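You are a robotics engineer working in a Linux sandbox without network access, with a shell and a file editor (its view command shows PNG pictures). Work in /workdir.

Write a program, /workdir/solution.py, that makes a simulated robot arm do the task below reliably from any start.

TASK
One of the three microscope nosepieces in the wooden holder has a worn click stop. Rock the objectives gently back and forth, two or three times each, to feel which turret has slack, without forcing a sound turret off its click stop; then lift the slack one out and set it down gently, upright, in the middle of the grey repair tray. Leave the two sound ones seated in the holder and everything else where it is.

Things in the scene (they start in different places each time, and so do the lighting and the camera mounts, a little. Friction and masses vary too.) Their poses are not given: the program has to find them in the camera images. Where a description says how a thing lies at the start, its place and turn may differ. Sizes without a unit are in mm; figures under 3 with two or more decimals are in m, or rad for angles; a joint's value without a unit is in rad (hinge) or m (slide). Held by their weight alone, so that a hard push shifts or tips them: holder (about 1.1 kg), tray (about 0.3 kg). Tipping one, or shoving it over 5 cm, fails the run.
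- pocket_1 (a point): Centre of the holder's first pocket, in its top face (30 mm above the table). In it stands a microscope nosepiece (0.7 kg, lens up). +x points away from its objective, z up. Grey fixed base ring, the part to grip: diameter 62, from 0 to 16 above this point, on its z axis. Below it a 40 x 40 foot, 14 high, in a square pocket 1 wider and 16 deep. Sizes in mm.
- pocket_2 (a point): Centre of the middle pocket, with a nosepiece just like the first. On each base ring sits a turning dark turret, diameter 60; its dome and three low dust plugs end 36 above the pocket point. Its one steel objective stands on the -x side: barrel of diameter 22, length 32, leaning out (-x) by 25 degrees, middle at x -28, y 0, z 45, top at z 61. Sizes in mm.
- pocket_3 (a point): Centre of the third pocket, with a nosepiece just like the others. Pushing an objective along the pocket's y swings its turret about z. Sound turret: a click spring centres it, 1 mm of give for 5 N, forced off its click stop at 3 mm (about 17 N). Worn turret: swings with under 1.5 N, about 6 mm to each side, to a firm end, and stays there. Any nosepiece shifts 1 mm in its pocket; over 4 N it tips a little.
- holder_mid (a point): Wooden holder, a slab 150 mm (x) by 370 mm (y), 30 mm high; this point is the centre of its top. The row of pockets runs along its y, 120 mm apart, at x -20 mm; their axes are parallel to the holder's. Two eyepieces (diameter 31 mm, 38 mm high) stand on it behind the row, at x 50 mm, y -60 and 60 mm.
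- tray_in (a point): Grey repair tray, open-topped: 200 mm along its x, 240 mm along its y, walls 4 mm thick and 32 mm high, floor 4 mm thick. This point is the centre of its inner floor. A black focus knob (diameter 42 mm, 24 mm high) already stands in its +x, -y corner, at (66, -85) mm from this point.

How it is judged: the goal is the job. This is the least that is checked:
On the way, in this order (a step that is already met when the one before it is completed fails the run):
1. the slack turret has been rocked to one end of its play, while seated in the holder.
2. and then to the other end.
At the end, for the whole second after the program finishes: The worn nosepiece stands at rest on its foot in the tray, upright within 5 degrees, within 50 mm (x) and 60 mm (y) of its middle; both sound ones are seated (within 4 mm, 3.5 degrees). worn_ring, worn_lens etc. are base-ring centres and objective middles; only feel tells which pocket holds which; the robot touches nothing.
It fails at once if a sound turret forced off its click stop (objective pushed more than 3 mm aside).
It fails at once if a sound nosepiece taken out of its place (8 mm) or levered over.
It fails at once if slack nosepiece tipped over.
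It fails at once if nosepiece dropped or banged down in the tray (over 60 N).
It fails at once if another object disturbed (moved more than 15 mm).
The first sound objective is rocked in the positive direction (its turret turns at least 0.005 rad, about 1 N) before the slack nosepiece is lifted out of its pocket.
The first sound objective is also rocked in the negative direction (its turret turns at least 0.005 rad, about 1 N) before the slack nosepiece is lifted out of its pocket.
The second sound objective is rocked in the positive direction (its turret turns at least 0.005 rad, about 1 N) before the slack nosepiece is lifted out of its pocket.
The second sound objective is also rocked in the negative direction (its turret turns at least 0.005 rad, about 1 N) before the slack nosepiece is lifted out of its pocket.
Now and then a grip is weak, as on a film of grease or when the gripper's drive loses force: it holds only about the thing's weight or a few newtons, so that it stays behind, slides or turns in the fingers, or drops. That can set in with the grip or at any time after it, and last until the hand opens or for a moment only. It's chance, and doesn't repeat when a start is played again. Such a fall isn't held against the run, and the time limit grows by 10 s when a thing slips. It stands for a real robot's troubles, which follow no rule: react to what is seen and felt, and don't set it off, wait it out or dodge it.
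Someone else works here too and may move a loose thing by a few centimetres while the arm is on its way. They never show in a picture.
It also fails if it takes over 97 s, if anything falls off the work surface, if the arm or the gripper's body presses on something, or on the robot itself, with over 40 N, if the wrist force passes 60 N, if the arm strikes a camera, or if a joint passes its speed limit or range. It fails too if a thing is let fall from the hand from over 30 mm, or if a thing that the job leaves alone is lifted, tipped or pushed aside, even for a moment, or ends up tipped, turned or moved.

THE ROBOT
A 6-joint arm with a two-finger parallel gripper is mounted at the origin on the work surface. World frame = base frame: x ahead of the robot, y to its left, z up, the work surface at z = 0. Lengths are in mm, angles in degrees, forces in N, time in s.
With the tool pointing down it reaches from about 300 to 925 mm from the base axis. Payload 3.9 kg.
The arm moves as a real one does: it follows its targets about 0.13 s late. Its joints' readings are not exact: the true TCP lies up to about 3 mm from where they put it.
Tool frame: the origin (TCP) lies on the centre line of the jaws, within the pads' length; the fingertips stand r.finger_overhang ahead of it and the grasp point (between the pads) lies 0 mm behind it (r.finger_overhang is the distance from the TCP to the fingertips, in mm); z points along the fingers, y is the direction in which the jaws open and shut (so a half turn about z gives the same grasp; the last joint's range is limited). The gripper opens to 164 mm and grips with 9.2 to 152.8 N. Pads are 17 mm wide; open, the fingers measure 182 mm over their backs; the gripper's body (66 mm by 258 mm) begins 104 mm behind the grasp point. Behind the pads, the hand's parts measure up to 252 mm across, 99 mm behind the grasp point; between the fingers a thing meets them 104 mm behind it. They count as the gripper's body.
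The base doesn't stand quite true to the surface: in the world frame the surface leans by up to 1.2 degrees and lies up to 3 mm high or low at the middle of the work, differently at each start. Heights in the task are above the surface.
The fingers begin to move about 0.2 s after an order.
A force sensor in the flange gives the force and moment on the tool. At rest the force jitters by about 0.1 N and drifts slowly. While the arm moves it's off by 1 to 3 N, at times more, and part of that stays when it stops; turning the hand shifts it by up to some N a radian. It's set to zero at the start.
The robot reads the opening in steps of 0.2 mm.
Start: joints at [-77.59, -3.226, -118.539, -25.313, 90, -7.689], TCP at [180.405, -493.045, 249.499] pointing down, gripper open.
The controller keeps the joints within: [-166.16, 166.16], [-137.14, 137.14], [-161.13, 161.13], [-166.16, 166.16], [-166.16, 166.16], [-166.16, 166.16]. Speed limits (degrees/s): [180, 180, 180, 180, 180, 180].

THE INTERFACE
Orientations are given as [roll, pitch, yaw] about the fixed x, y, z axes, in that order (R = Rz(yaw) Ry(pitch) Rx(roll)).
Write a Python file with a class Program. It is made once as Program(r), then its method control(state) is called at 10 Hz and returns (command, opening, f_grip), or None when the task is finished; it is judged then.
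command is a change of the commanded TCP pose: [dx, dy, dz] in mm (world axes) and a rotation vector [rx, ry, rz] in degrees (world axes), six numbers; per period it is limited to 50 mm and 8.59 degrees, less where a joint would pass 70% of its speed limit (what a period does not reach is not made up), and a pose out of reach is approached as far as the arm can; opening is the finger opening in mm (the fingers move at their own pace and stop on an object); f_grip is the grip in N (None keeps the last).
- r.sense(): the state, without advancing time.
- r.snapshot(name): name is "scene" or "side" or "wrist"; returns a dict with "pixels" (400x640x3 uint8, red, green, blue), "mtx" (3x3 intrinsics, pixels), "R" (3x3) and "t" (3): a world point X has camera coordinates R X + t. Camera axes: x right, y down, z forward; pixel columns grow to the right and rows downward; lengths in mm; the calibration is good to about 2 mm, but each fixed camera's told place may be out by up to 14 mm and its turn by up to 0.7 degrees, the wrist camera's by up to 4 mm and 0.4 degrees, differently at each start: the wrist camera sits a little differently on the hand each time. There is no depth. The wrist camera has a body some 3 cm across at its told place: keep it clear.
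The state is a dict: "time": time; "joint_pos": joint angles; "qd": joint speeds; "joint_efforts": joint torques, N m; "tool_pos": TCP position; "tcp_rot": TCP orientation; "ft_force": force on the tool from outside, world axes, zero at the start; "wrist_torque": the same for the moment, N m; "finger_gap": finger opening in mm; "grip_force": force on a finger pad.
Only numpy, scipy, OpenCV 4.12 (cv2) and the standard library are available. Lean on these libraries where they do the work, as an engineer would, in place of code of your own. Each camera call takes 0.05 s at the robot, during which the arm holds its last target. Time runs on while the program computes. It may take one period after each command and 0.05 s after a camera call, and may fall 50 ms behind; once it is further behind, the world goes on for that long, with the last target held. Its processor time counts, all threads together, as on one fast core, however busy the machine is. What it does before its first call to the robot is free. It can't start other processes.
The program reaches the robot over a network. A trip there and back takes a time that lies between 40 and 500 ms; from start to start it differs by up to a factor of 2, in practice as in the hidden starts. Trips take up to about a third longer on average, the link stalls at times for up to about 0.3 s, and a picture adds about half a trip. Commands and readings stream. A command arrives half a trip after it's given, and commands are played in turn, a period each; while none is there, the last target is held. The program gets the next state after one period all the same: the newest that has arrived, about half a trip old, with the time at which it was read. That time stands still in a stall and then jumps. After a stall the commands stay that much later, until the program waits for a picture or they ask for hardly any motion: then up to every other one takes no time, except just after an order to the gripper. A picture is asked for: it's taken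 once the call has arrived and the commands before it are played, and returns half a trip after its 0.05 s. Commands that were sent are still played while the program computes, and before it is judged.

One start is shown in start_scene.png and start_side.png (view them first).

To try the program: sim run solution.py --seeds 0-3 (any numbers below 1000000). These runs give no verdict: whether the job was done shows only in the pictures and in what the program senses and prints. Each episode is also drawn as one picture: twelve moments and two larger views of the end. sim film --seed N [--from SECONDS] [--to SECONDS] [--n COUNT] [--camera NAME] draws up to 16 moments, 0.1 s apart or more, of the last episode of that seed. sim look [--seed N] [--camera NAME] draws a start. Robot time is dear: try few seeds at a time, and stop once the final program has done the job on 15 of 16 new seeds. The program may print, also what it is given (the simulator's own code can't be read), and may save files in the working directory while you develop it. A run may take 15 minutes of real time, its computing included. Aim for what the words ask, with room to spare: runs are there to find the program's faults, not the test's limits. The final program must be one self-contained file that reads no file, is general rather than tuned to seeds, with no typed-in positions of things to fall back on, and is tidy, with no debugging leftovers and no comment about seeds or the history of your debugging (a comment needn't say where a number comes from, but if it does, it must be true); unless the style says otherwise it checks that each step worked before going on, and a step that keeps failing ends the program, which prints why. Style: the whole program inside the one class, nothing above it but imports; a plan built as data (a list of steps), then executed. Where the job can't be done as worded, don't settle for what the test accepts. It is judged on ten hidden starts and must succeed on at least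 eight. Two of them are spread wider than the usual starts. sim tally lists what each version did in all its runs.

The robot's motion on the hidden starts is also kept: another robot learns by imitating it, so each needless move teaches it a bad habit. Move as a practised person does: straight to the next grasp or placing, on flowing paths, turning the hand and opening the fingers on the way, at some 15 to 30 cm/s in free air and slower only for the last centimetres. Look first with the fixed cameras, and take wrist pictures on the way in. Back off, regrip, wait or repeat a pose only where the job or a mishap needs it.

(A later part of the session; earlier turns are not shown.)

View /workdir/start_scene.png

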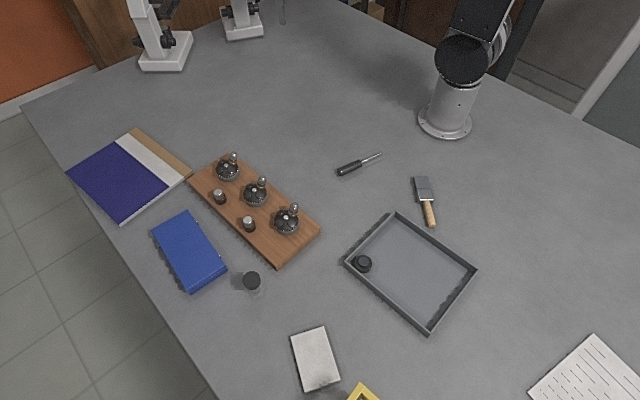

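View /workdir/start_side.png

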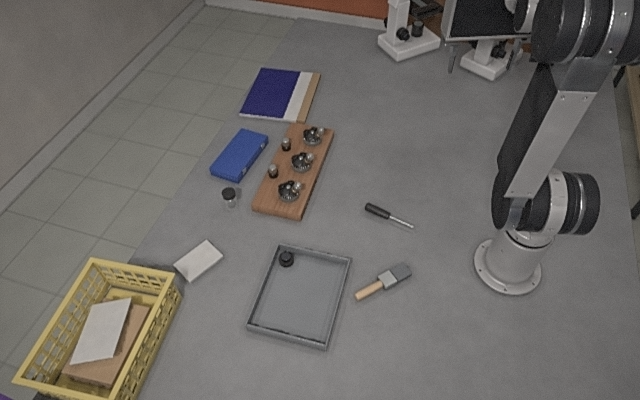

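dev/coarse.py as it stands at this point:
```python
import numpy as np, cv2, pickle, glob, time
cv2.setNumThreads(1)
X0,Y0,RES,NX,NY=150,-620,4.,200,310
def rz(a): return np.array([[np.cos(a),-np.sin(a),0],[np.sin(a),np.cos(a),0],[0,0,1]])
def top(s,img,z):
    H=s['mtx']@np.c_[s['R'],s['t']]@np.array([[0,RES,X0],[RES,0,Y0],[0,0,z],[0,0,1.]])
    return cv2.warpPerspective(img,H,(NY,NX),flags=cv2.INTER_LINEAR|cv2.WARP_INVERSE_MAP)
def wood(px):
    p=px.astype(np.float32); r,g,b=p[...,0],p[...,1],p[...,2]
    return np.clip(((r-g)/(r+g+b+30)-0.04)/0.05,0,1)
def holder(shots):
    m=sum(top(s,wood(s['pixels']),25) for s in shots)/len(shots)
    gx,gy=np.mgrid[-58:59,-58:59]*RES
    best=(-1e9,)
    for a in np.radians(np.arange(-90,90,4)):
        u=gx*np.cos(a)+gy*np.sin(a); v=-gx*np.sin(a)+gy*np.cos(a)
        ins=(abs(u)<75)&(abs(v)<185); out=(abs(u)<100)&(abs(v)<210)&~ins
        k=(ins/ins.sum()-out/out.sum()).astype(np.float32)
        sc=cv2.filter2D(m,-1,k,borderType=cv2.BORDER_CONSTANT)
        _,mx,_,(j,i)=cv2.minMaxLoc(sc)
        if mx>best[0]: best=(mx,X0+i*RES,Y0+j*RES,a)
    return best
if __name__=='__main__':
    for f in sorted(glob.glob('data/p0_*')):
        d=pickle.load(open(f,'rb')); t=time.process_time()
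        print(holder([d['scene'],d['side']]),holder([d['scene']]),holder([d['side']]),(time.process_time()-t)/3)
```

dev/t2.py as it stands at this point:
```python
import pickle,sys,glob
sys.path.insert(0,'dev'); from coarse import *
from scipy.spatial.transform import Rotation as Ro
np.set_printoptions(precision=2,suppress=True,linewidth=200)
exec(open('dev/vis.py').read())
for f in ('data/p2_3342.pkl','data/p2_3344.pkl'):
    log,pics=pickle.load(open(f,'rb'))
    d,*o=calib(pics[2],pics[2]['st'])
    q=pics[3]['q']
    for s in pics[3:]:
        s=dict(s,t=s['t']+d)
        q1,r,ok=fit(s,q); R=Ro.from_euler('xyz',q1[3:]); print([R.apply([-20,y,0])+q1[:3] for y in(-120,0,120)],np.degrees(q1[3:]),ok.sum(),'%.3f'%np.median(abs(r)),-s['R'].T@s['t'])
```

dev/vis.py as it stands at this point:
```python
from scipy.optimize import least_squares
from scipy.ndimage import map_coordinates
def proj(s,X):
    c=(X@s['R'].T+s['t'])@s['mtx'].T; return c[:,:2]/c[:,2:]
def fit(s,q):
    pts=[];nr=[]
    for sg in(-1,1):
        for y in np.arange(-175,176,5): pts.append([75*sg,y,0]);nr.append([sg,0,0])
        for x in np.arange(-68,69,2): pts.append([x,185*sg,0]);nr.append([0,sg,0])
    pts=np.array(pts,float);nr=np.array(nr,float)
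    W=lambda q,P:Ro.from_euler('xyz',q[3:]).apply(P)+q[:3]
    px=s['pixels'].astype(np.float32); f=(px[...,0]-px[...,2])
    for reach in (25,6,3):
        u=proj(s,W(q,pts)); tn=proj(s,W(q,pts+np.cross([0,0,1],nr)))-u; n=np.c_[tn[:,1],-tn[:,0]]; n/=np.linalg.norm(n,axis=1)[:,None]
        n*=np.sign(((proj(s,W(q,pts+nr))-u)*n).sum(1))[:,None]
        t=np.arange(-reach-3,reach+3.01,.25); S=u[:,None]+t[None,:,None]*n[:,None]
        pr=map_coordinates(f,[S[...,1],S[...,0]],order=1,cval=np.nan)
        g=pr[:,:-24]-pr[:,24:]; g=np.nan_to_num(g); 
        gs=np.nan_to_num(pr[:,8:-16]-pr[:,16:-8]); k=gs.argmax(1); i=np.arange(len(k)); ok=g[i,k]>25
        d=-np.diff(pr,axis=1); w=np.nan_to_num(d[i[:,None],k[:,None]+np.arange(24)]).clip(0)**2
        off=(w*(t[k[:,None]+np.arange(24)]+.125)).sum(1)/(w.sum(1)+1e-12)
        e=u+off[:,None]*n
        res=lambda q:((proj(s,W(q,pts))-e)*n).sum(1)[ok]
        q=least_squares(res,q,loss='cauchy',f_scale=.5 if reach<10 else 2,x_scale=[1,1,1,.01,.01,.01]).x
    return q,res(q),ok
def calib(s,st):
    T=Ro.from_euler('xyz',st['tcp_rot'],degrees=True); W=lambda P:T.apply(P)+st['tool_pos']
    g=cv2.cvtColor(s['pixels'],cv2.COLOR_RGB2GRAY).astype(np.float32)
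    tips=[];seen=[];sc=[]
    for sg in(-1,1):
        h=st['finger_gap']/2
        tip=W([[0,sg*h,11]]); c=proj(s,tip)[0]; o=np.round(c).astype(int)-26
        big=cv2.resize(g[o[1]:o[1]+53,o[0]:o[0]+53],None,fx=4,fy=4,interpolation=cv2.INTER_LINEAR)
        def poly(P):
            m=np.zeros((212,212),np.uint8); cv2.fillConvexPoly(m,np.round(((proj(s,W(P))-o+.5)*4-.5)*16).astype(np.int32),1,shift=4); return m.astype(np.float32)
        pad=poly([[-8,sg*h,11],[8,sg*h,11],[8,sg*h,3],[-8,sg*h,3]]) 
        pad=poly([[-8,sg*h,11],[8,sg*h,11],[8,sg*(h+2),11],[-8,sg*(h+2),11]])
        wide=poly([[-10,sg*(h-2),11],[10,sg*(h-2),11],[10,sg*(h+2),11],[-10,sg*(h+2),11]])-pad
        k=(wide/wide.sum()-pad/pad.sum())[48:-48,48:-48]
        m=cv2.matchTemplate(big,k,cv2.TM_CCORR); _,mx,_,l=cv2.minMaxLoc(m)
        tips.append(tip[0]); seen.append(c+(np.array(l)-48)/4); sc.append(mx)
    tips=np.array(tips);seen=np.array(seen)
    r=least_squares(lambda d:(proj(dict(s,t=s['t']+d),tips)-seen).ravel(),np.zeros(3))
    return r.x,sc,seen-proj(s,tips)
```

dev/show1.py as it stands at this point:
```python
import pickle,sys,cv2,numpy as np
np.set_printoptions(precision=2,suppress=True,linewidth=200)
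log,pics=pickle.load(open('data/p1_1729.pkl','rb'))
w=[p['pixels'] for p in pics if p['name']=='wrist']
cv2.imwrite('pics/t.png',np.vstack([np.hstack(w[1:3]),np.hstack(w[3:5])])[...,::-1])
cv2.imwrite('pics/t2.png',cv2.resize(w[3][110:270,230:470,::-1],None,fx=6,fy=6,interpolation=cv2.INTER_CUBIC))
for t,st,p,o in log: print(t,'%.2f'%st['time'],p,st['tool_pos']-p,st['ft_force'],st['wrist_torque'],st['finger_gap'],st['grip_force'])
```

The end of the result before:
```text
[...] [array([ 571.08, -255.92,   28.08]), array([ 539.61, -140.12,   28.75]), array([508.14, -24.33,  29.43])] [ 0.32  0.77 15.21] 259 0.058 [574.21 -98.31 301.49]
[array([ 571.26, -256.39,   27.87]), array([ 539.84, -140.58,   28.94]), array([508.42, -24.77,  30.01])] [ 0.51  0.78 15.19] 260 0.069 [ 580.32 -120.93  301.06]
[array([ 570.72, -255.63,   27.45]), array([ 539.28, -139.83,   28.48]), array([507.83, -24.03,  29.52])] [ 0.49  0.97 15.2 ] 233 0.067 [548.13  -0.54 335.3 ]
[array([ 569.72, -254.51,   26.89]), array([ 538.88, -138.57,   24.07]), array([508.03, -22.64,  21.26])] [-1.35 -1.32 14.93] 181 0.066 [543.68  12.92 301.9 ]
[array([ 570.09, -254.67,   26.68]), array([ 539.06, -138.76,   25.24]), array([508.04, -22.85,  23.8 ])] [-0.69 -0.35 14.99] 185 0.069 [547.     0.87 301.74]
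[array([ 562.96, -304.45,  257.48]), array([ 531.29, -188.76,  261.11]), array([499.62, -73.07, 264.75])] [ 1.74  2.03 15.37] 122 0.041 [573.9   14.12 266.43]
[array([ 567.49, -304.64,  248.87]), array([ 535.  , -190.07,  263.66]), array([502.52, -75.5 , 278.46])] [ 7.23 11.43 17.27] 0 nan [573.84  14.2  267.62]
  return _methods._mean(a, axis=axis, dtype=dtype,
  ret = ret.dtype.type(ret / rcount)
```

```bash
cd /workdir; cat > dev/t3.py <<'E'
import pickle,sys,glob
sys.path.insert(0,'dev'); from coarse import *
from scipy.spatial.transform import Rotation as Ro
np.set_printoptions(precision=3,suppress=True,linewidth=200)
exec(open('dev/vis.py').read().replace('return q,res(q),ok','return q,pts[ok],nr[ok],e[ok],n[ok]'))
for f in ('data/p2_3342.pkl','data/p2_3344.pkl'):
    log,pics=pickle.load(open(f,'rb'))
    d,*o=calib(pics[2],pics[2]['st'])
    q=pics[3]['q']; obs=[]
    for s in [pics[i] for i in (3,6,9)]:
        s=dict(s,t=s['t']+d); obs.append((s,)+fit(s,q)[1:])
    for free in ([],[0],[1],[0,1],[0,1,2,3,4]):
        def res(v):
            x=np.zeros(5); x[free]=v[6:]; out=[]
            for s,P,N,e,n in obs:
                X=Ro.from_euler('xyz',v[3:6]).apply(P-N*x[0])+v[:3]
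                c=X@s['R'].T+s['t']; c=Ro.from_rotvec(x[2:5]).apply(c); m=c[:,:2]/c[:,2:]; m=m*(1+x[1]*(m**2).sum(1))[:,None]
                out.append(((m*s['mtx'][0,0]+s['mtx'][:2,2]-e)*n).sum(1))
            return np.concatenate(out)
        r=least_squares(res,np.r_[q,np.zeros(len(free))],loss='cauchy',f_scale=.3,x_scale='jac')
        print(free,r.x[6:],'%.2f'%r.cost,Ro.from_euler('xyz',r.x[3:6]).apply([-20,120,0])+r.x[:3],np.degrees(r.x[3:6]))
    for ob in obs:
        s,P,N,e,n=ob
        def res(v):
            X=Ro.from_euler('xyz',v[3:6]).apply(P-N*v[6])+v[:3]
            return ((proj(s,X)-e)*n).sum(1)
        r=least_squares(res,np.r_[q,0],loss='cauchy',f_scale=.3,x_scale='jac'); print(r.x,[(N==k).all(1).sum() for k in([1,0,0],[-1,0,0],[0,1,0],[0,-1,0])]); 
    print(r.fun.round(1))
print('true 38.2, 32.0')
E
python3 dev/t3.py
```

```text
[] [] 32.00 [603.299 217.266  37.565] [  1.719   0.104 -16.876]
[0] [-0.161] 31.68 [603.377 217.335  37.283] [  1.7     0.087 -16.892]
[1] [0.001] 31.90 [603.264 217.268  37.374] [  1.707   0.124 -16.871]
[0, 1] [-0.314  0.004] 30.98 [603.217 217.476  36.138] [  1.6     0.179 -16.855]
[0, 1, 2, 3, 4] [-0.101 -0.001  0.008 -0.011  0.003] 9.31 [599.489 215.531  35.594] [  0.679   0.557 -16.561]
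[588.292  96.98   34.844   0.022   0.002  -0.294  -0.057] [np.int64(71), np.int64(71), np.int64(69), np.int64(69)]
[587.701  97.09   33.703   0.025   0.003  -0.294   0.046] [np.int64(71), np.int64(53), np.int64(69), np.int64(69)]
[587.307  97.866  33.262   0.026   0.007  -0.294   0.371] [np.int64(70), np.int64(54), np.int64(69), np.int64(32)]
[-0.9 -0.2 -0.1 -0.  -0.  -0.  -0.  -0.1 -0.  -0.  -0.   0.   0.1  0.1  0.2  0.3  0.4  0.4  0.2 -0.1 -0.3 -0.4 -0.1 -0.4 -1.  -0.2 -0.  -0.1 -0.1 -0.1 -0.   0.   0.   0.1  0.1  0.1  0.2  0.1  0.2
  0.4  0.8  0.4  0.  -0.  -0.2 -0.8 -1.   0.3 -0.  -0.1 -0.1 -0.  -0.  -0.  -0.5 -0.2  0.1  0.1  0.1  0.3  0.2  0.1  0.1 -0.2 -0.5 -0.8 -1.  -1.2 -1.1 -0.8 -0.5 -0.2  0.  -0.1  0.1  0.  -0.   0.
  0.   0.   0.1  0.1  0.1  0.1 -0.   0.1 -0.1 -0.1 -0.  -0.  -0.1 -0.3 -0.2 -0.2 -0.2 -0.1  0.1 -0.1 -0.1 -0.1  0.1 -0.   0.1  0.1  0.   0.2  0.  -0.  -0.   0.   0.1 -0.   0.   0.   0.   0.1  0.1
  0.2  0.1  0.1  0.2  0.3  0.2  0.2  0.1  0.2  0.3  0.2  0.3  0.3  0.3  0.1 -0.1  0.   0.  -0.  -0.1 -0.  -0.1 -0.2 -0.1 -0.1 -0.1 -0.2 -0.3 -0.2 -0.2 -0.2 -0.2  0.  -0.2 -0.2  0.  -0.1  0.  -0.
  0.1  0.1  0.1  0.   0.1  0.1  0.1  0.1  0.   0.1  0.1  0.1  0.   0.1  0.1  0.   0.   0.  -0.   0.1  0.   0.   0.   0.  -0.   0.   0.   0.  -0.1 -0.1 -0.1  0.   0.  -0.1  0.   0.1  0.2  0.1 -0.
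  0.   0.   0.  -0.1 -0.  -0.1 -0.1 -0.1 -0.1 -0.  -0.  -0.  -0.   0.   0.1  0.1 -0.1 -0.1 -0.  -0.1 -0.  -0.1 -0.1 -0.2 -0.1 -0.1  0.  -0.   0.   0.1]
[] [] 23.45 [508.246 -24.446  30.044] [ 0.456  0.797 15.238]
[0] [-0.405] 19.02 [508.232 -24.537  29.414] [ 0.519  0.709 15.228]
[1] [-0.006] 19.10 [508.374 -24.423  31.168] [ 0.527  0.642 15.23 ]
[0, 1] [-0.255 -0.003] 18.34 [508.341 -24.523  30.283] [ 0.55   0.656 15.22 ]
[0, 1, 2, 3, 4] [-0.231 -0.003  0.003 -0.006  0.001] 8.88 [507.558 -26.315  29.177] [-0.008  0.86  15.362]
[ 559.35  -135.086   28.799    0.008    0.014    0.266   -0.206] [np.int64(71), np.int64(65), np.int64(69), np.int64(69)]
[ 559.023 -134.941   28.409    0.007    0.014    0.266   -0.186] [np.int64(71), np.int64(52), np.int64(69), np.int64(69)]
[ 558.592 -134.568   28.489    0.01     0.016    0.265    0.104] [np.int64(71), np.int64(53), np.int64(69), np.int64(40)]
[-1.1 -0.   0.3  0.4  0.5  0.4  0.   0.3  0.  -0.   0.  -0.1  0.  -0.   0.1 -0.1 -0.1 -0.1 -0.1 -0.  -0.1 -0.1 -0.1 -0.5 -0.6 -0.1  0.   0.   0.   0.1  0.  -0.1 -0.1 -0.1 -0.1 -0.  -0.1 -0.   0.1
  0.4  0.9  0.1 -0.  -0.  -0.1 -0.4  0.2  0.1  0.   0.1  0.1  0.1  0.1 -0.5 -0.1  0.1  0.1  0.2  0.2  0.2  0.2  0.1  0.  -0.3 -0.3 -0.5 -0.8 -0.8 -0.8 -0.7 -0.6 -0.4 -0.3 -0.   0.  -0.  -0.1 -0.
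 -0.1 -0.  -0.1  0.   0.1  0.2  0.   0.1  0.2  0.2  0.1  0.1  0.1 -0.  -0.  -0.   0.  -0.1 -0.  -0.   0.   0.   0.   0.1  0.1  0.  -0.   0.1  0.1  0.1  0.   0.   0.2  0.   0.1  0.2 -0.   0.   0.1
  0.3  0.2 -0.1 -0.1 -0.1 -0.1 -0.  -0.1 -0.   0.  -0.  -0.  -0.   0.  -0.   0.1  0.   0.   0.  -0.1  0.  -0.2 -0.3 -0.3 -0.   0.  -0.2 -0.  -0.  -0.2 -0.2 -0.2 -0.1 -0.2 -0.2 -0.2 -0.1  0.1 -0.1
  0.2  0.1  0.1  0.2  0.2  0.1  0.2  0.1  0.1  0.   0.1  0.   0.   0.   0.   0.1  0.1  0.1  0.1  0.1  0.2  0.1  0.   0.2  0.   0.1  0.1  0.1  0.1 -0.1 -0.1 -0.  -0.   0.   0.   0.1  0.  -0.1  0.2
 -0.  -0.   0.1  0.  -0.1 -0.  -0.1 -0.  -0.  -0.1  0.   0.   0.  -0.1 -0.1 -0.  -0.1 -0.1 -0.  -0.1 -0.1 -0.  -0.  -0.1 -0.1 -0.1 -0.  -0.  -0.  -0.  -0.1 -0.  -0.  -0.  -0.  -0.1  0.  -0. ]
true 38.2, 32.0
```

```bash
cd /workdir; cat > solution.py <<'E'
import cv2
import numpy as np
from scipy.ndimage import map_coordinates
from scipy.optimize import least_squares
from scipy.spatial.transform import Rotation


class Program:
    """Feels which of three nosepieces has a slack turret and stands that one in the repair tray.

    Units are mm, rad, N and s. A pose is (x, y, z, roll, pitch, yaw) and a spot is (x, y, yaw).
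    Each step of the plan is a generator that sets the hand's target and yields once a period.
    """

    class Mishap(Exception):
        """A step's check failed."""

    # The things. Heights on a nosepiece count from the underside of its base ring.
    HOLDER_HALF, HOLDER_HEIGHT = (75.0, 185.0), 30.0
    POCKETS = np.array([[-20.0, -120, 0], [-20, 0, 0], [-20, 120, 0]])
    EYEPIECES = np.array([[50.0, -60, 0], [50, 60, 0]])
    TRAY_HALF, TRAY_HEIGHT, TRAY_FLOOR, KNOB = (100.0, 120.0), 32.0, 4.0, (66.0, -85.0)
    RING, FOOT, TURRET_TOP, LENS_TOP, BARREL = 62.0, 14.0, 36.0, 61.0, 22.0
    WEIGHT, WORN_PLAY = 6.9, 12.0

    # The hand.
    PERIOD, SPEED, ACCELERATION, TURN_RATE = 0.1, 280.0, 700.0, 1.2
    PAD_HALF_WIDTH, PAD_SETBACK = 8.0, 2.0
    LIGHT_GRIP, CARRY_GRIP, LANDING_GRIP = 9.2, 60.0, 22.0
    STRADDLE_GAP, RING_GAP, SHUT_GAP = 30.0, 86.0, 54.0

    # Fingertip places relative to a nosepiece.
    HOVER = np.array([-30.0, 0, 74])
    STRADDLE = np.array([-30.0, 0, 41])
    GRASP = np.array([0.0, 0, 4.5])

    # Rocking: the force that ends a push, and the travel per period in the clear and in touch.
    FIRM, SWING, CREEP = 2.2, 1.6, 0.2
    CARRY_CLEARANCE = 16.0
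    TRIES = 4

    def __init__(self, r):
        cv2.setNumThreads(1)
        self.r = r
        self.tip = np.array([0, 0, r.finger_overhang])
        self.state = r.sense()
        self.fresh = True
        self.pos = np.array(self.state["tool_pos"], float)
        self.rot = Rotation.from_euler("xyz", self.state["tcp_rot"], degrees=True)
        self.opening, self.grip = self.state["finger_gap"], self.LIGHT_GRIP
        self.hand_camera, self.mount_error = None, np.zeros(3)
        self.holder = self.tray = self.worn = None
        self.seats, self.play = {}, {}
        self.astray = None
        self.foot_drop = self.hold_gap = self.empty_force = 0.0
        self.slipped = False

        # Each step: name, action, arguments, and the step to go back to if its check fails.
        self.plan = [("survey", self.survey, (), "survey")]
        for i in range(3):
            self.plan += [(f"straddle {i + 1}", self.straddle, (i,), f"straddle {i + 1}"),
                          (f"rock {i + 1}", self.rock, (i,), f"straddle {i + 1}")]
        self.plan += [("choose", self.choose, (), "straddle 1"),
                      ("grasp", self.grasp, (), "grasp"),
                      ("carry", self.carry, (), "grasp"),
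                      ("set down", self.set_down, (), "grasp"),
                      ("withdraw", self.withdraw, (), "grasp")]
        self.script = self.execute()

    def control(self, state):
        self.fresh = state["time"] > self.state["time"]
        self.state = state
        pos, rot = self.pos.copy(), self.rot
        try:
            next(self.script)
        except StopIteration:
            return None
        turn = (self.rot * rot.inv()).as_rotvec(degrees=True)
        return np.r_[self.pos - pos, turn], self.opening, self.grip

    def execute(self):
        names = [step[0] for step in self.plan]
        failures = dict.fromkeys(names, 0)
        at = 0
        while at < len(self.plan):
            name, action, arguments, fallback = self.plan[at]
            try:
                yield from action(*arguments)
                at += 1
            except self.Mishap as why:
                failures[name] += 1
                print(f"{self.state['time']:.1f} s, {name}: {why}")
                if failures[name] >= self.TRIES:
                    print(f"Giving up: '{name}' keeps failing ({why}).")
                    return
                at = names.index(fallback)
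        print(f"Done: the nosepiece from pocket {self.worn + 1} stands in the tray.")

    # ------------------------------------------------------------------ steps

    def survey(self):
        """Find holder and tray with the fixed cameras, and the wrist camera's true place."""
        shots = [self.r.snapshot("scene"), self.r.snapshot("side")]
        self.calibrate_wrist()
        ahead, yaws = np.array([550.0, 0]), np.radians(np.arange(-60, 61, 4))
        holder, holder_score = self.find_holder(shots, ahead, 560, yaws, self.HOLDER_HEIGHT)
        self.tray, tray_score = self.find_tray(shots, ahead, 560, yaws, self.TRAY_HEIGHT)
        yield
        if holder_score < 0.3 or tray_score < 0.3:
            raise self.Mishap("the fixed cameras don't show both the holder and the tray")
        self.holder = np.array([*holder[:2], self.HOLDER_HEIGHT, 0, 0, holder[2]])

    def straddle(self, i):
        """Bring the fingers down on either side of objective i, without touching it."""
        self.opening = self.STRADDLE_GAP
        yield from self.fly_to_pocket(i, 0 if self.seats else 25)
        yield from self.descend(self.at_pocket(i, self.STRADDLE), self.holder[5],
                                self.at_pocket(i, self.HOVER)[2] - 6)

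    def rock(self, i):
        """Push objective i to and fro twice, each time until it feels firm, and note its play."""
        axis = self.rot.apply([0, -1, 0])
        middle = self.pos.copy()
        clearance = (self.STRADDLE_GAP - self.BARREL) / 2
        ends, plays = {}, []
        for side in (-1, 1, -1, 1):
            if side in ends:
                free = ends[side] - 0.6
            elif ends and ends[-side] > clearance + self.WORN_PLAY / 3:
                free = 2 * clearance + self.WORN_PLAY - ends[-side] - 1.2
            else:
                free = clearance
            ends[side] = yield from self.push(middle, side * axis, free, clearance)
            if side > 0:
                plays.append(ends[1] + ends[-1] - 2 * clearance)
        self.pos -= axis * self.SWING
        yield
        if max(plays) - min(plays) > self.WORN_PLAY / 4:
            raise self.Mishap(f"the two swings disagree: {np.round(plays, 1)} mm")
        self.play[i] = np.mean(plays)
        print(f"Pocket {i + 1}: {self.play[i]:.1f} mm of play.")

    def choose(self):
        slack = [i for i, play in self.play.items() if play > 0.6 * self.WORN_PLAY]
        if len(slack) != 1:
            raise self.Mishap(f"{len(slack)} turrets feel slack")
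        self.worn = slack[0]
        yield from ()

    def grasp(self):
        """Take the slack nosepiece by its base ring, in its pocket or wherever it has got to."""
        self.opening, self.grip = self.RING_GAP, self.LIGHT_GRIP
        if self.astray is not None:
            ring, yaw, base = yield from self.seek_piece()
            above = ring[2] + self.tip[2] + self.HOVER[2]
        else:
            if np.linalg.norm(self.pos - self.at_pocket(self.worn, self.STRADDLE)) > 50:
                yield from self.fly_to_pocket(self.worn, 0)
            ring, yaw = self.place(self.holder, self.POCKETS[self.worn]), self.holder[5]
            above, base = self.pos[2], ring[2] - self.FOOT
            if self.state["finger_gap"] < self.RING_GAP - 2:
                yield from self.glide([[*ring[:2], above]], yaw)
                yield from self.wait_for(lambda s: s["finger_gap"] > self.RING - 10, 1.5,
                                         "the fingers don't open")
        yield from self.descend(ring + self.GRASP + self.tip, yaw, above - 6)
        yield
        self.foot_drop = self.pos[2] - base
        self.opening, self.grip = self.SHUT_GAP, self.CARRY_GRIP
        forces = []
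        for _ in range(15):
            if self.state["finger_gap"] > self.RING + 2:
                forces.append(self.state["ft_force"][2])
            elif self.state["grip_force"] > 0.8 * self.CARRY_GRIP:
                break
            yield
        self.empty_force = np.median(forces[-3:] or self.state["ft_force"][2])
        self.hold_gap, self.slipped = self.state["finger_gap"], False
        if abs(self.hold_gap - self.RING) > 3 or self.state["grip_force"] < 0.5 * self.CARRY_GRIP:
            found = f"gap {self.hold_gap:.1f} mm, {self.state['grip_force']:.0f} N"
            yield from self.let_go(ring)
            raise self.Mishap(f"no firm hold on the ring ({found})")

    def carry(self):
        """Lift the nosepiece and carry it low, round the other optics, to above the tray."""
        start = self.pos.copy()
        route = self.route_to_tray()
        rising = lambda: np.linalg.norm(self.pos[:2] - start[:2]) < 1
        unloaded = lambda: (self.state["tool_pos"][2] > start[2] + 3 and rising()
                            and self.load() < 0.5 * self.WEIGHT)
        if (yield from self.glide(route, stop=lambda: self.sliding() or unloaded(), lift=True)):
            return
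        yield from self.pause(0.4)
        if np.linalg.norm(self.pos[:2] - start[:2]) < 2 and self.state["finger_gap"] > self.RING - 5:
            yield from self.lower(start[2] + 1, 25)
        elif self.holding():
            self.slipped, self.hold_gap = True, self.state["finger_gap"]
            self.foot_drop += 20
            if (yield from self.glide(self.route_to_tray(), stop=self.sliding, lift=True)):
                return
        yield from self.let_go(self.pos)
        raise self.Mishap("the nosepiece slipped in the fingers")

    def set_down(self):
        """Look where the tray is now, lower the nosepiece until the floor bears it, and open."""
        for _ in range(self.TRIES):
            if self.look_at_tray():
                break
        else:
            print("The wrist camera doesn't show the tray: going by the fixed cameras.")
        floor = self.table_height(self.tray) + self.TRAY_FLOOR
        middle = self.tray[:2]
        touch = floor + self.foot_drop
        route = [[*middle, self.pos[2] - 8], [*middle, touch + 5]]
        for _ in self.glide(route, stop=self.sliding):
            if self.pos[2] < touch + 20:
                self.grip = self.LANDING_GRIP
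            yield
        landed = yield from self.lower(touch - 32, 0)
        yield from self.let_go(self.pos)
        if not landed:
            raise self.Mishap("the tray's floor was not felt")

    def withdraw(self):
        """Rise clear and see that the nosepiece stands upright in the middle of the tray."""
        ring, _, _ = yield from self.seek_piece()
        if np.linalg.norm(ring[:2] - self.tray[:2]) > 30:
            raise self.Mishap("the nosepiece is not in the middle of the tray")

    # ------------------------------------------------------------------ moving and feeling

    def glide(self, points, yaw=None, stop=None, lift=False):
        """Follow the points on a rounded path. Returns False if stop() cut it short."""
        path = self.rounded(np.vstack([self.pos, *points]))
        first = self.rot
        goal = first if yaw is None else Rotation.from_euler("xyz", [np.pi, 0, yaw])
        turn = (goal * first.inv()).as_rotvec()
        chords = np.diff(path, axis=0)
        steps = np.linalg.norm(chords, axis=1) + 1e-9
        along = np.r_[0, np.cumsum(steps)]
        bend = np.linalg.norm(np.diff(chords / steps[:, None], axis=0), axis=1) / steps[1:]
        speed = np.r_[0, np.minimum(self.SPEED, np.sqrt(self.ACCELERATION / (bend + 1e-9))), 0]
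        if lift:
            speed = np.minimum(speed, 35 + 2 * along)
        gain = 2 * self.ACCELERATION * along
        square = np.minimum(np.minimum.accumulate(speed ** 2 - gain) + gain,
                            np.minimum.accumulate((speed ** 2 + gain)[::-1])[::-1] - gain)
        speed = np.sqrt(np.maximum(square, 1))
        times = np.r_[0, np.cumsum(2 * steps / (speed[1:] + speed[:-1]))]
        duration = max(times[-1], 1.5 * np.linalg.norm(turn) / self.TURN_RATE)
        for share in np.linspace(0, 1, int(np.ceil(duration / self.PERIOD)) + 1)[1:]:
            if stop and stop():
                return False
            self.pos = np.array([np.interp(share * times[-1], times, c) for c in path.T])
            self.rot = Rotation.from_rotvec(turn * share ** 2 * (3 - 2 * share)) * first
            yield
        return True

    @staticmethod
    def rounded(corners):
        """A dense path through the corners; those next to an upright leg are cut less."""
        u = np.linspace(0, 1, 25)[1:, None]
        path = [corners[:1]]
        for a, b, c in zip(corners, corners[1:], corners[2:]):
            cut = []
            for leg in (a - b, c - b):
                length = np.linalg.norm(leg) + 1e-9
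                reach = 10 if abs(leg[2]) > 0.9 * length else 60
                cut.append(b + leg * min(0.45, reach / length))
            path.append(path[-1][-1] + u * (cut[0] - path[-1][-1]))
            path.append((1 - u) ** 2 * cut[0] + 2 * u * (1 - u) * b + u ** 2 * cut[1])
        path.append(path[-1][-1] + u * (corners[-1] - path[-1][-1]))
        return np.vstack(path)

    def pause(self, seconds):
        for _ in range(round(seconds / self.PERIOD)):
            yield

    def wait_for(self, condition, seconds, complaint):
        for _ in self.pause(seconds):
            if condition(self.state):
                return
            yield
        raise self.Mishap(complaint)

    def at_pocket(self, i, fingertips):
        return self.place(self.holder, self.POCKETS[i] + fingertips) + self.tip

    def fly_to_pocket(self, i, extra_height):
        """Rise clear of the objectives, fly to above pocket i and look at the holder from there."""
        goal = self.at_pocket(i, self.HOVER) + [0, 0, extra_height]
        route = [goal]
        if self.pos[2] < goal[2] - 10:
            clear = self.table_height(self.pos) + self.HOLDER_HEIGHT + self.HOVER[2] + self.tip[2]
            route.insert(0, [*(self.pos + self.rot.apply([0, 2, 0]))[:2], clear])
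        yield from self.glide(route, self.holder[5])
        self.look_at_holder()
        self.seats[i] = self.place(self.holder, self.POCKETS[i])[2]

    def descend(self, goal, yaw, line_up_height):
        """Line up over the goal and go down to it; back out if the fingers meet anything."""
        start = self.pos.copy()
        before = self.state["ft_force"][2]
        bumped = lambda: self.state["ft_force"][2] - before > 10 or (
            self.state["grip_force"] > 3 and self.state["finger_gap"] < self.opening + 1)
        route = [[*goal[:2], max(line_up_height, goal[2])], goal]
        if not (yield from self.glide(route, yaw, stop=bumped)):
            yield from self.glide([[*self.pos[:2], start[2] + 10]])
            raise self.Mishap("the fingers met something on the way down")

    def push(self, middle, axis, free, clearance):
        """Move along axis, briskly as far as free, then creep until the objective feels firm.

        Returns how far from middle that was. Only one pad touches, and the pad reading is
        the mean of the two.
        """
        along = lambda point: (point - middle) @ axis
        step = 0.0
        for _ in self.pause(10):
            reached, force = along(self.state["tool_pos"]), 2 * self.state["grip_force"]
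            if force > self.FIRM and reached > 0:
                return reached
            if reached > clearance + self.WORN_PLAY + 2:
                break
            left = free - along(self.pos)
            if left > self.CREEP:
                step = min(self.SWING, step + self.SWING / 2, max(0.6 * left, self.CREEP))
            elif self.fresh and along(self.pos) < reached + 2:
                swinging = clearance + 2.5 < reached < clearance + self.WORN_PLAY / 2 - 1.5
                step = self.CREEP * (2 if swinging else 1)
            else:
                step = 0
            self.pos += axis * step
            yield
        yield from self.glide([middle])
        raise self.Mishap("no firm end was felt")

    def load(self):
        return self.empty_force - self.state["ft_force"][2]

    def sliding(self):
        return self.state["finger_gap"] < self.hold_gap - 1.2

    def holding(self):
        return self.state["finger_gap"] > self.RING - 5 and self.load() > 0.5 * self.WEIGHT

    def lower(self, lowest, brisk):
        """Go down until the nosepiece is borne from below. Returns whether that was felt."""
        step = 0.35 if not brisk else 1.0
        while self.pos[2] > lowest and self.state["finger_gap"] > self.RING - 5:
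            if self.load() < 0.2 * self.WEIGHT:
                self.pos[2] += min(1.0, max(0.0, self.state["tool_pos"][2] - self.pos[2] - 0.5))
                return True
            if self.fresh:
                self.pos[2] -= step
            yield
        return False

    def let_go(self, where):
        self.astray = np.array(where[:2])
        self.opening, self.grip = self.RING_GAP, self.LANDING_GRIP
        yield
        yield from self.wait_for(lambda s: s["finger_gap"] > self.RING + 4, 2, "the fingers don't open")

    def route_to_tray(self):
        """Way points from the grasp to above the tray: straight, round the front, or else over."""
        others = [p for i, p in enumerate(self.POCKETS) if i != self.worn]
        optics = [(p, 31) for p in others] + [(p + [-34, 0, 0], 12) for p in others]
        optics += [(p, 16) for p in self.EYEPIECES]
        here, there = (self.local(self.holder, [*p[:2], self.holder[2]]) for p in (self.pos, self.tray))
        side = np.sign(there[1] - here[1])
        front = self.POCKETS[0, 0] - 100
        bypass = [[front, here[1] + side * 25, 0], [front, side * 165, 0]]
        height = self.LENS_TOP + self.HOLDER_HEIGHT
        corners = [here, there]
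        for choice in ([here, there], [here, *bypass, there]):
            path = self.rounded(np.array(choice))
            if all(np.linalg.norm((path - p)[:, :2], axis=1).min() > radius + 44 for p, radius in optics):
                corners, height = choice, self.TRAY_HEIGHT
                break
        route = self.place(self.holder, np.array(corners))
        route[0, :2], route[-1, :2] = self.pos[:2], self.tray[:2]
        for point in route:
            point[2] = self.table_height(point) + height + self.CARRY_CLEARANCE + self.foot_drop
        return route

    def seek_piece(self):
        """Rise and find the nosepiece near where it was let go: ring centre, yaw, foot height."""
        for height in (0, 50):
            lens = self.support(self.astray) + self.FOOT + self.HOVER[2] + self.tip[2] + height
            route = [[*self.pos[:2], max(lens, self.pos[2])]]
            if height:
                route.append([*(self.astray - self.rot.apply([60, 0, 0])[:2]), route[0][2]])
            yield from self.glide(route)
            piece = self.find_piece(self.wrist_shot(), self.astray)
            if piece is not None:
                return piece
        raise self.Mishap("the nosepiece is not to be seen standing upright")

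    # ------------------------------------------------------------------ geometry

    @staticmethod
    def place(pose, points):
        return Rotation.from_euler("xyz", pose[3:]).apply(points) + pose[:3]

    @staticmethod
    def local(pose, points):
        return Rotation.from_euler("xyz", pose[3:]).inv().apply(np.asarray(points) - pose[:3])

    @staticmethod
    def turned(yaw):
        return np.array([[np.cos(yaw), -np.sin(yaw)], [np.sin(yaw), np.cos(yaw)]])

    @staticmethod
    def project(shot, points):
        rays = (np.asarray(points) @ shot["R"].T + shot["t"]) @ shot["mtx"].T
        return rays[..., :2] / rays[..., 2:]

    def table_height(self, point):
        """Height of the work surface under a point, from the holder that lies on it."""
        x, y, _ = self.local(self.holder, [*point[:2], self.holder[2]])
        top = self.place(self.holder, [x, y, 0])[2]
        if len(self.seats) == 3:
            rise = self.place(self.holder, [x, 0, 0])[2] - self.place(self.holder, self.POCKETS[1])[2]
            heights = [self.seats[i] for i in range(3)]
            top = np.polyval(np.polyfit(self.POCKETS[:, 1], heights, 1), y) + rise
        return top - self.HOLDER_HEIGHT

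    def support(self, point):
        """Height of what a nosepiece would stand on at a point: pocket, holder, tray or table."""
        table = self.table_height(point)
        on_holder = self.local(self.holder, [*point[:2], self.holder[2]])[:2]
        if np.linalg.norm(on_holder - self.POCKETS[self.worn, :2]) < 3:
            return table + self.HOLDER_HEIGHT - self.FOOT
        if np.all(np.abs(on_holder) < self.HOLDER_HALF):
            return table + self.HOLDER_HEIGHT
        in_tray = (point[:2] - self.tray[:2]) @ self.turned(self.tray[2])
        return table + self.TRAY_FLOOR * np.all(np.abs(in_tray) < self.TRAY_HALF)

    # ------------------------------------------------------------------ seeing

    def calibrate_wrist(self):
        """Correct the wrist camera's told place by where it sees the ends of the two dark pads."""
        shot = self.r.snapshot("wrist")
        camera = dict(mtx=shot["mtx"], R=shot["R"] @ self.rot.as_matrix(), t=shot["R"] @ self.pos + shot["t"])
        grey = cv2.cvtColor(shot["pixels"], cv2.COLOR_RGB2GRAY).astype(np.float32)
        zoom, half, reach = 4, 26, 12
        y, z, w = self.state["finger_gap"] / 2, self.tip[2] - self.PAD_SETBACK, self.PAD_HALF_WIDTH
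        ends, seen = np.array([[0, -y, z], [0, y, z]]), []
        for end in ends:
            told = self.project(camera, end)
            left, top = corner = np.round(told).astype(int) - half
            patch = cv2.resize(grey[top:top + 2 * half, left:left + 2 * half], None, fx=zoom, fy=zoom)
            masks = []
            for grow in (0, 2):
                outline = [[a * (w + grow), np.sign(end[1]) * b, z]
                           for a, b in ((-1, y - grow), (1, y - grow), (1, y + 2), (-1, y + 2))]
                pixels = (self.project(camera, outline) - corner + 0.5) * zoom - 0.5
                masks.append(cv2.fillConvexPoly(np.zeros_like(patch), np.int32(pixels * 16), 1, shift=4))
            pad, surround = masks[0], masks[1] - masks[0]
            edge = reach * zoom
            kernel = (surround / surround.sum() - pad / pad.sum())[edge:-edge, edge:-edge]
            _, contrast, _, at = cv2.minMaxLoc(cv2.matchTemplate(patch, kernel, cv2.TM_CCORR))
            seen.append(told + (np.array(at) - edge) / zoom)
            if contrast < 15:
                raise self.Mishap("the wrist camera doesn't show the fingertips")
        miss = lambda d: (self.project(dict(camera, t=camera["t"] + d), ends) - seen).ravel()
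        self.mount_error = least_squares(miss, np.zeros(3)).x
        self.hand_camera = dict(camera, t=camera["t"] + self.mount_error)

    def wrist_shot(self, laden=False):
        """A corrected wrist picture, with a mask of the part that the hand doesn't hide."""
        shot = dict(self.r.snapshot("wrist"))
        shot["t"] = shot["t"] + self.mount_error
        clear = np.ones(shot["pixels"].shape[:2], np.float32)
        clear[int(self.project(self.hand_camera, self.tip - [self.PAD_HALF_WIDTH, 0, 0])[1]):] = 0
        inner, outer = self.opening / 2 - 2, max(self.opening, self.state["finger_gap"]) / 2 + 12
        boxes = [((-11, 11), (side * inner, side * outer), (-60, 12)) for side in (-1, 1)]
        if laden:
            boxes.append(((-48, 34), (-34, 34), (-30, 30)))
        for xs, ys, zs in boxes:
            corners = self.project(self.hand_camera, [[x, y, z] for x in xs for y in ys for z in zs])
            cv2.fillConvexPoly(clear, cv2.convexHull(np.int32(corners)), 0)
        shot["clear"] = clear
        return shot

    def overhead(self, shot, image, centre, yaw, z, half, cell):
        """The image as a map of the plane at height z: rows along the turned x, columns along y."""
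        n = int(half / cell)
        axes = self.turned(yaw) * cell
        plane = np.zeros((4, 3))
        plane[:2, :2] = axes[:, ::-1]
        plane[:, 2] = [*(centre[:2] - axes @ [n, n]), z, 1]
        warp = shot["mtx"] @ np.c_[shot["R"], shot["t"]] @ plane
        return cv2.warpPerspective(image, warp, (2 * n + 1, 2 * n + 1),
                                   flags=cv2.INTER_LINEAR | cv2.WARP_INVERSE_MAP)

    def best_spot(self, rate, views, centre, yaws, cell):
        """The spot that rate(view, yaw) scores highest, allowing the cameras to differ a little."""
        slack = int(14 / cell) * (len(views) > 1)
        window = np.ones((2 * slack + 1,) * 2, np.uint8)
        best = (-np.inf,)
        for yaw in yaws:
            maps = [rate(view, yaw) for view in views]
            _, score, _, at = cv2.minMaxLoc(sum(cv2.dilate(m, window) for m in maps))
            if score > best[0]:
                best = (score, yaw, maps, at)
        score, yaw, maps, at = best
        near = np.zeros(maps[0].shape, np.uint8)
        near[at[1], at[0]] = 1
        peak = np.mean([cv2.minMaxLoc(m, cv2.dilate(near, window))[3] for m in maps], axis=0)
        offset = (peak[::-1] - len(near) // 2) * cell
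        return np.r_[centre[:2] + self.turned(yaw) @ offset, yaw], score / len(views)

    def find_holder(self, shots, centre, half, yaws, z):
        """Search for a wood-coloured rectangle of the holder's size with no wood around it."""
        cell, views = 4.0, []
        for shot in shots:
            red, green, blue = cv2.split(shot["pixels"].astype(np.float32))
            wood = np.clip(((red - green) / (red + green + blue + 30) - 0.04) / 0.04, 0, 1)
            views.append((shot, (wood - 0.4) * shot.get("clear", 1)))
        inner = 2 * np.int32(np.array(self.HOLDER_HALF[::-1]) / cell) + 1
        outer = inner + 12

        def rate(view, yaw):
            wood = self.overhead(*view, centre, yaw, z, half, cell)
            within, around = (cv2.boxFilter(wood, -1, tuple(size), normalize=False,
                                            borderType=cv2.BORDER_CONSTANT) for size in (inner, outer))
            return within / inner.prod() - (around - within) / (outer.prod() - inner.prod())

        return self.best_spot(rate, views, centre, yaws, cell)

    def find_tray(self, shots, centre, half, yaws, z):
        """Search for four straight edges the size of the tray's rim, round a colourless floor."""
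        cell, views = 3.0, []
        for shot in shots:
            pixels = shot["pixels"].astype(np.float32)
            light = np.log(pixels.mean(axis=2) + 10)
            colour = np.clip(np.ptp(pixels, axis=2) / (pixels.max(axis=2) + 20) - 0.12, 0, 0.2)
            clear = cv2.erode(shot.get("clear", np.ones_like(light)), np.ones((7, 7)), borderValue=0)
            views.append((shot, cv2.merge([light, colour * clear, clear])))
        x, y = (round((h - 2) / cell) for h in self.TRAY_HALF)
        shifted = lambda m, rows, columns: np.roll(m, (-rows, -columns), (0, 1))

        def rate(view, yaw):
            light, colour, clear = cv2.split(self.overhead(*view, centre, yaw, z, half, cell))
            score = -5 * cv2.blur(colour, (2 * y, 2 * x))
            for across, length, places in (((0, 1), (y, 1), (x, y // 2)), ((1, 0), (1, x), (x // 2, y))):
                slope = cv2.Sobel(light, -1, *across, ksize=1) * clear
                edge = np.abs(cv2.blur(slope, length))
                edge = cv2.blur(edge / (edge + 0.08), (1 + 2 * across[0], 1 + 2 * across[1]))
                for a in (-1, 1):
                    for b in (-1, 1):
                        score += shifted(edge, a * places[0], b * places[1]) / 8
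            return score

        return self.best_spot(rate, views, centre, yaws, cell)

    def look_at_holder(self):
        """Find the holder in a wrist picture and fit its pose to the outline of its top."""
        shot = self.wrist_shot()
        yaws = self.holder[5] + np.radians(np.arange(-16, 17, 2))
        spot, _ = self.find_holder([shot], self.holder, 300, yaws, self.holder[2])
        pose = np.r_[spot[:2], self.holder[2:5], spot[2]]
        hx, hy = self.HOLDER_HALF
        sides = [([s * hx, y, 0], [s, 0, 0]) for s in (-1, 1) for y in np.arange(10 - hy, hy - 9, 5)]
        sides += [([x, s * hy, 0], [0, s, 0]) for s in (-1, 1) for x in np.arange(7 - hx, hx - 6, 2)]
        points, outward = np.array(sides, float).transpose(1, 0, 2)
        warmth = shot["pixels"][..., 0].astype(np.float32) - shot["pixels"][..., 2]
        warmth[shot["clear"] == 0] = np.nan
        for reach in (14, 3):
            pixels = self.project(shot, self.place(pose, points))
            tangent = self.project(shot, self.place(pose, points + np.cross(outward, [0, 0, 1]))) - pixels
            normals = tangent[:, ::-1] * [1, -1] / np.linalg.norm(tangent, axis=1)[:, None]
            edges, found = self.find_edges(warmth, pixels, normals, reach, 20)
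            miss = lambda p: ((self.project(shot, self.place(p, points)) - edges) * normals).sum(1)[found]
            pose = least_squares(lambda p: np.r_[miss(p), (p[3:5] - self.holder[3:5]) * 30], pose,
                                 loss="cauchy", f_scale=reach / 6, x_scale="jac", max_nfev=15).x
        fitting = outward[found][np.abs(miss(pose)) < 1]
        if (min((fitting[:, 0] < 0).sum(), (fitting[:, 0] > 0).sum(), (fitting[:, 1] != 0).sum()) < 15
                or abs(pose[2] - self.HOLDER_HEIGHT) > 15):
            self.holder[[0, 1, 5]] = spot
            raise self.Mishap("the holder's outline doesn't fit the wrist picture")
        self.holder = pose

    @staticmethod
    def find_edges(image, pixels, normals, reach, least):
        """Along each normal, the place of the steepest fall in the image, and whether it is one."""
        along = np.arange(-reach - 3, reach + 3.1, 0.25)
        samples = pixels[:, None] + along[:, None] * normals[:, None]
        profile = map_coordinates(image, [samples[..., 1], samples[..., 0]], order=1, cval=np.nan)
        start = np.nan_to_num(profile[:, 8:-16] - profile[:, 16:-8]).argmax(axis=1)
        window = start[:, None] + np.arange(24)
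        fall = np.take_along_axis(-np.diff(profile, axis=1), window, axis=1)
        weight = np.nan_to_num(fall).clip(0) ** 2 + 1e-9
        offset = (weight * (along[window] + 0.125)).sum(axis=1) / weight.sum(axis=1)
        return pixels + offset[:, None] * normals, fall.sum(axis=1) > least

    def look_at_tray(self):
        """Find the tray anew from above it. Returns whether it was seen."""
        yaws = self.tray[2] + np.radians(np.arange(-16, 17, 2))
        z = self.table_height(self.tray) + self.TRAY_HEIGHT
        spot, score = self.find_tray([self.wrist_shot(laden=True)], self.tray, 230, yaws, z)
        if score > 0.15:
            self.tray = spot
        return score > 0.15

    def find_piece(self, shot, near):
        base = self.support(near)
        return np.r_[near, base + self.FOOT], self.holder[5], base
E
cat > dev/wrap.py <<'E'


import pickle as _pk, os as _os, time as _tm
class _R:
    def __init__(s, r, pics): s.r=r; s.pics=pics; s.finger_overhang=r.finger_overhang; s.owner=None
    def sense(s): return s.r.sense()
    def snapshot(s, n):
        a=s.r.snapshot(n); o=s.owner
        s.pics.append(dict(a,name=n,st=s.r.sense(),step=getattr(o,'_step',''),opening=o.opening,holder=None if o.holder is None else o.holder.copy(),tray=None if o.tray is None else o.tray.copy())); return a
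_Base=Program
class Program(_Base):
    def __init__(s, r):
        s._pics=[]; s._log=[]; s._step=''; rr=_R(r,s._pics); rr.owner=s
        super().__init__(rr)
        def tag(n,a):
            def f(*x):
                s._step=n; return a(*x)
            return f
        s.plan=[(n,tag(n,a),x,b) for n,a,x,b in s.plan]
    def inject(s,c): return c
    def control(s, st):
        t=_tm.process_time()
        c=super().control(st)
        if c is not None: c=s.inject(c)
        s._log.append(dict(step=s._step,st=st,pos=s.pos.copy(),opening=s.opening,grip=s.grip,cpu=_tm.process_time()-t,yaw=s.rot.as_euler('xyz')[2]))
        if c is None or (st['time']>95 and len(s._log)%5==0):
            name='/workdir/data/r_%s_%d.pkl'%(_TAG,_os.getpid())
            info={k:getattr(s,k,None) for k in('holder','tray','seats','play','worn','mount_error','foot_drop','empty_force','hand_camera')}
            _pk.dump((s._log,s._pics,info),open(name,'wb')); print(name)
        return c
E
cat > dev/mk.sh <<'E'
#!/bin/bash
# usage: mk.sh tag [inject file]
cat solution.py dev/wrap.py > dev/run.py; echo "_TAG='$1'" >> dev/run.py; [ -n "$2" ] && cat $2 >> dev/run.py; true
E
chmod +x dev/mk.sh
cat > dev/off.py <<'E'
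import sys,pickle,glob,time,numpy as np,cv2
sys.path.insert(0,'/workdir'); from solution import Program
np.set_printoptions(precision=2,suppress=True,linewidth=200)
class Fake:
    finger_overhang=11.
    def __init__(s,st): s.st=st; s.q=[]
    def sense(s): return s.st
    def snapshot(s,n): return s.q.pop(0)
def draw(P,s,spot,half,z,col):
    c=np.array([[a*half[0],b*half[1]] for a,b in((-1,-1),(1,-1),(1,1),(-1,1))])@P.turned(spot[2]).T+spot[:2]
    return np.int32(P.project(s,np.c_[c,[z]*4])*16)
E
cat > dev/t4.py <<'E'
from off import *
ims=[]
for f in sorted(glob.glob('data/p0_*')):
    d=pickle.load(open(f,'rb')); r=Fake(d['st']); P=Program(r); r.q=[d['scene'],d['side'],d['wrist']]
    sh=r.q[:2]; yaws=np.radians(np.arange(-60,61,4)); c=np.array([550.,0])
    t=time.process_time(); a=P.find_holder(sh,c,560,yaws,30);t1=time.process_time(); b=P.find_tray(sh,c,560,yaws,32); print(a,b,t1-t,time.process_time()-t1)
    list(P.survey()); print(P.mount_error)
    row=[]
    for s in sh:
        im=s['pixels'].copy()
        cv2.polylines(im,[draw(P,s,P.tray,P.TRAY_HALF,32,0),draw(P,s,P.holder[[0,1,5]],P.HOLDER_HALF,30,0)],True,(0,255,0),1,shift=4); row.append(im[60:,100:540])
    ims.append(np.vstack(row))
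cv2.imwrite('pics/t.png',np.hstack(ims)[...,::-1])
E
python3 dev/t4.py
```

View /workdir/pics/t.png

```text
(array([529.23, -75.63,   0.07]), 0.6004500010047238) (array([619.47, 247.46,  -0.21]), 0.719314694404602) 0.2680824370000001 0.7259827400000001
[-1.33  1.23 -2.09]
(array([ 559.45, -120.04,    0.28]), 0.6352896640618215) (array([618.57, 313.98,  -0.07]), 0.6969585418701172) 0.15948796200000004 0.5885801010000002
[-3.95  2.81 -0.61]
(array([572.9 , 101.63,  -0.28]), 0.6654364326303703) (array([ 514.42, -253.42,    0.14]), 0.6461596488952637) 0.17179921600000014 0.5836370300000002
[-0.47  3.53 -0.6 ]
(array([550.4 ,  98.06,  -0.21]), 0.6614250863005997) (array([ 513.53, -243.74,   -0.21]), 0.6379492282867432) 0.20099537000000023 0.6502611959999998
[-0.22  3.79  0.91]
```

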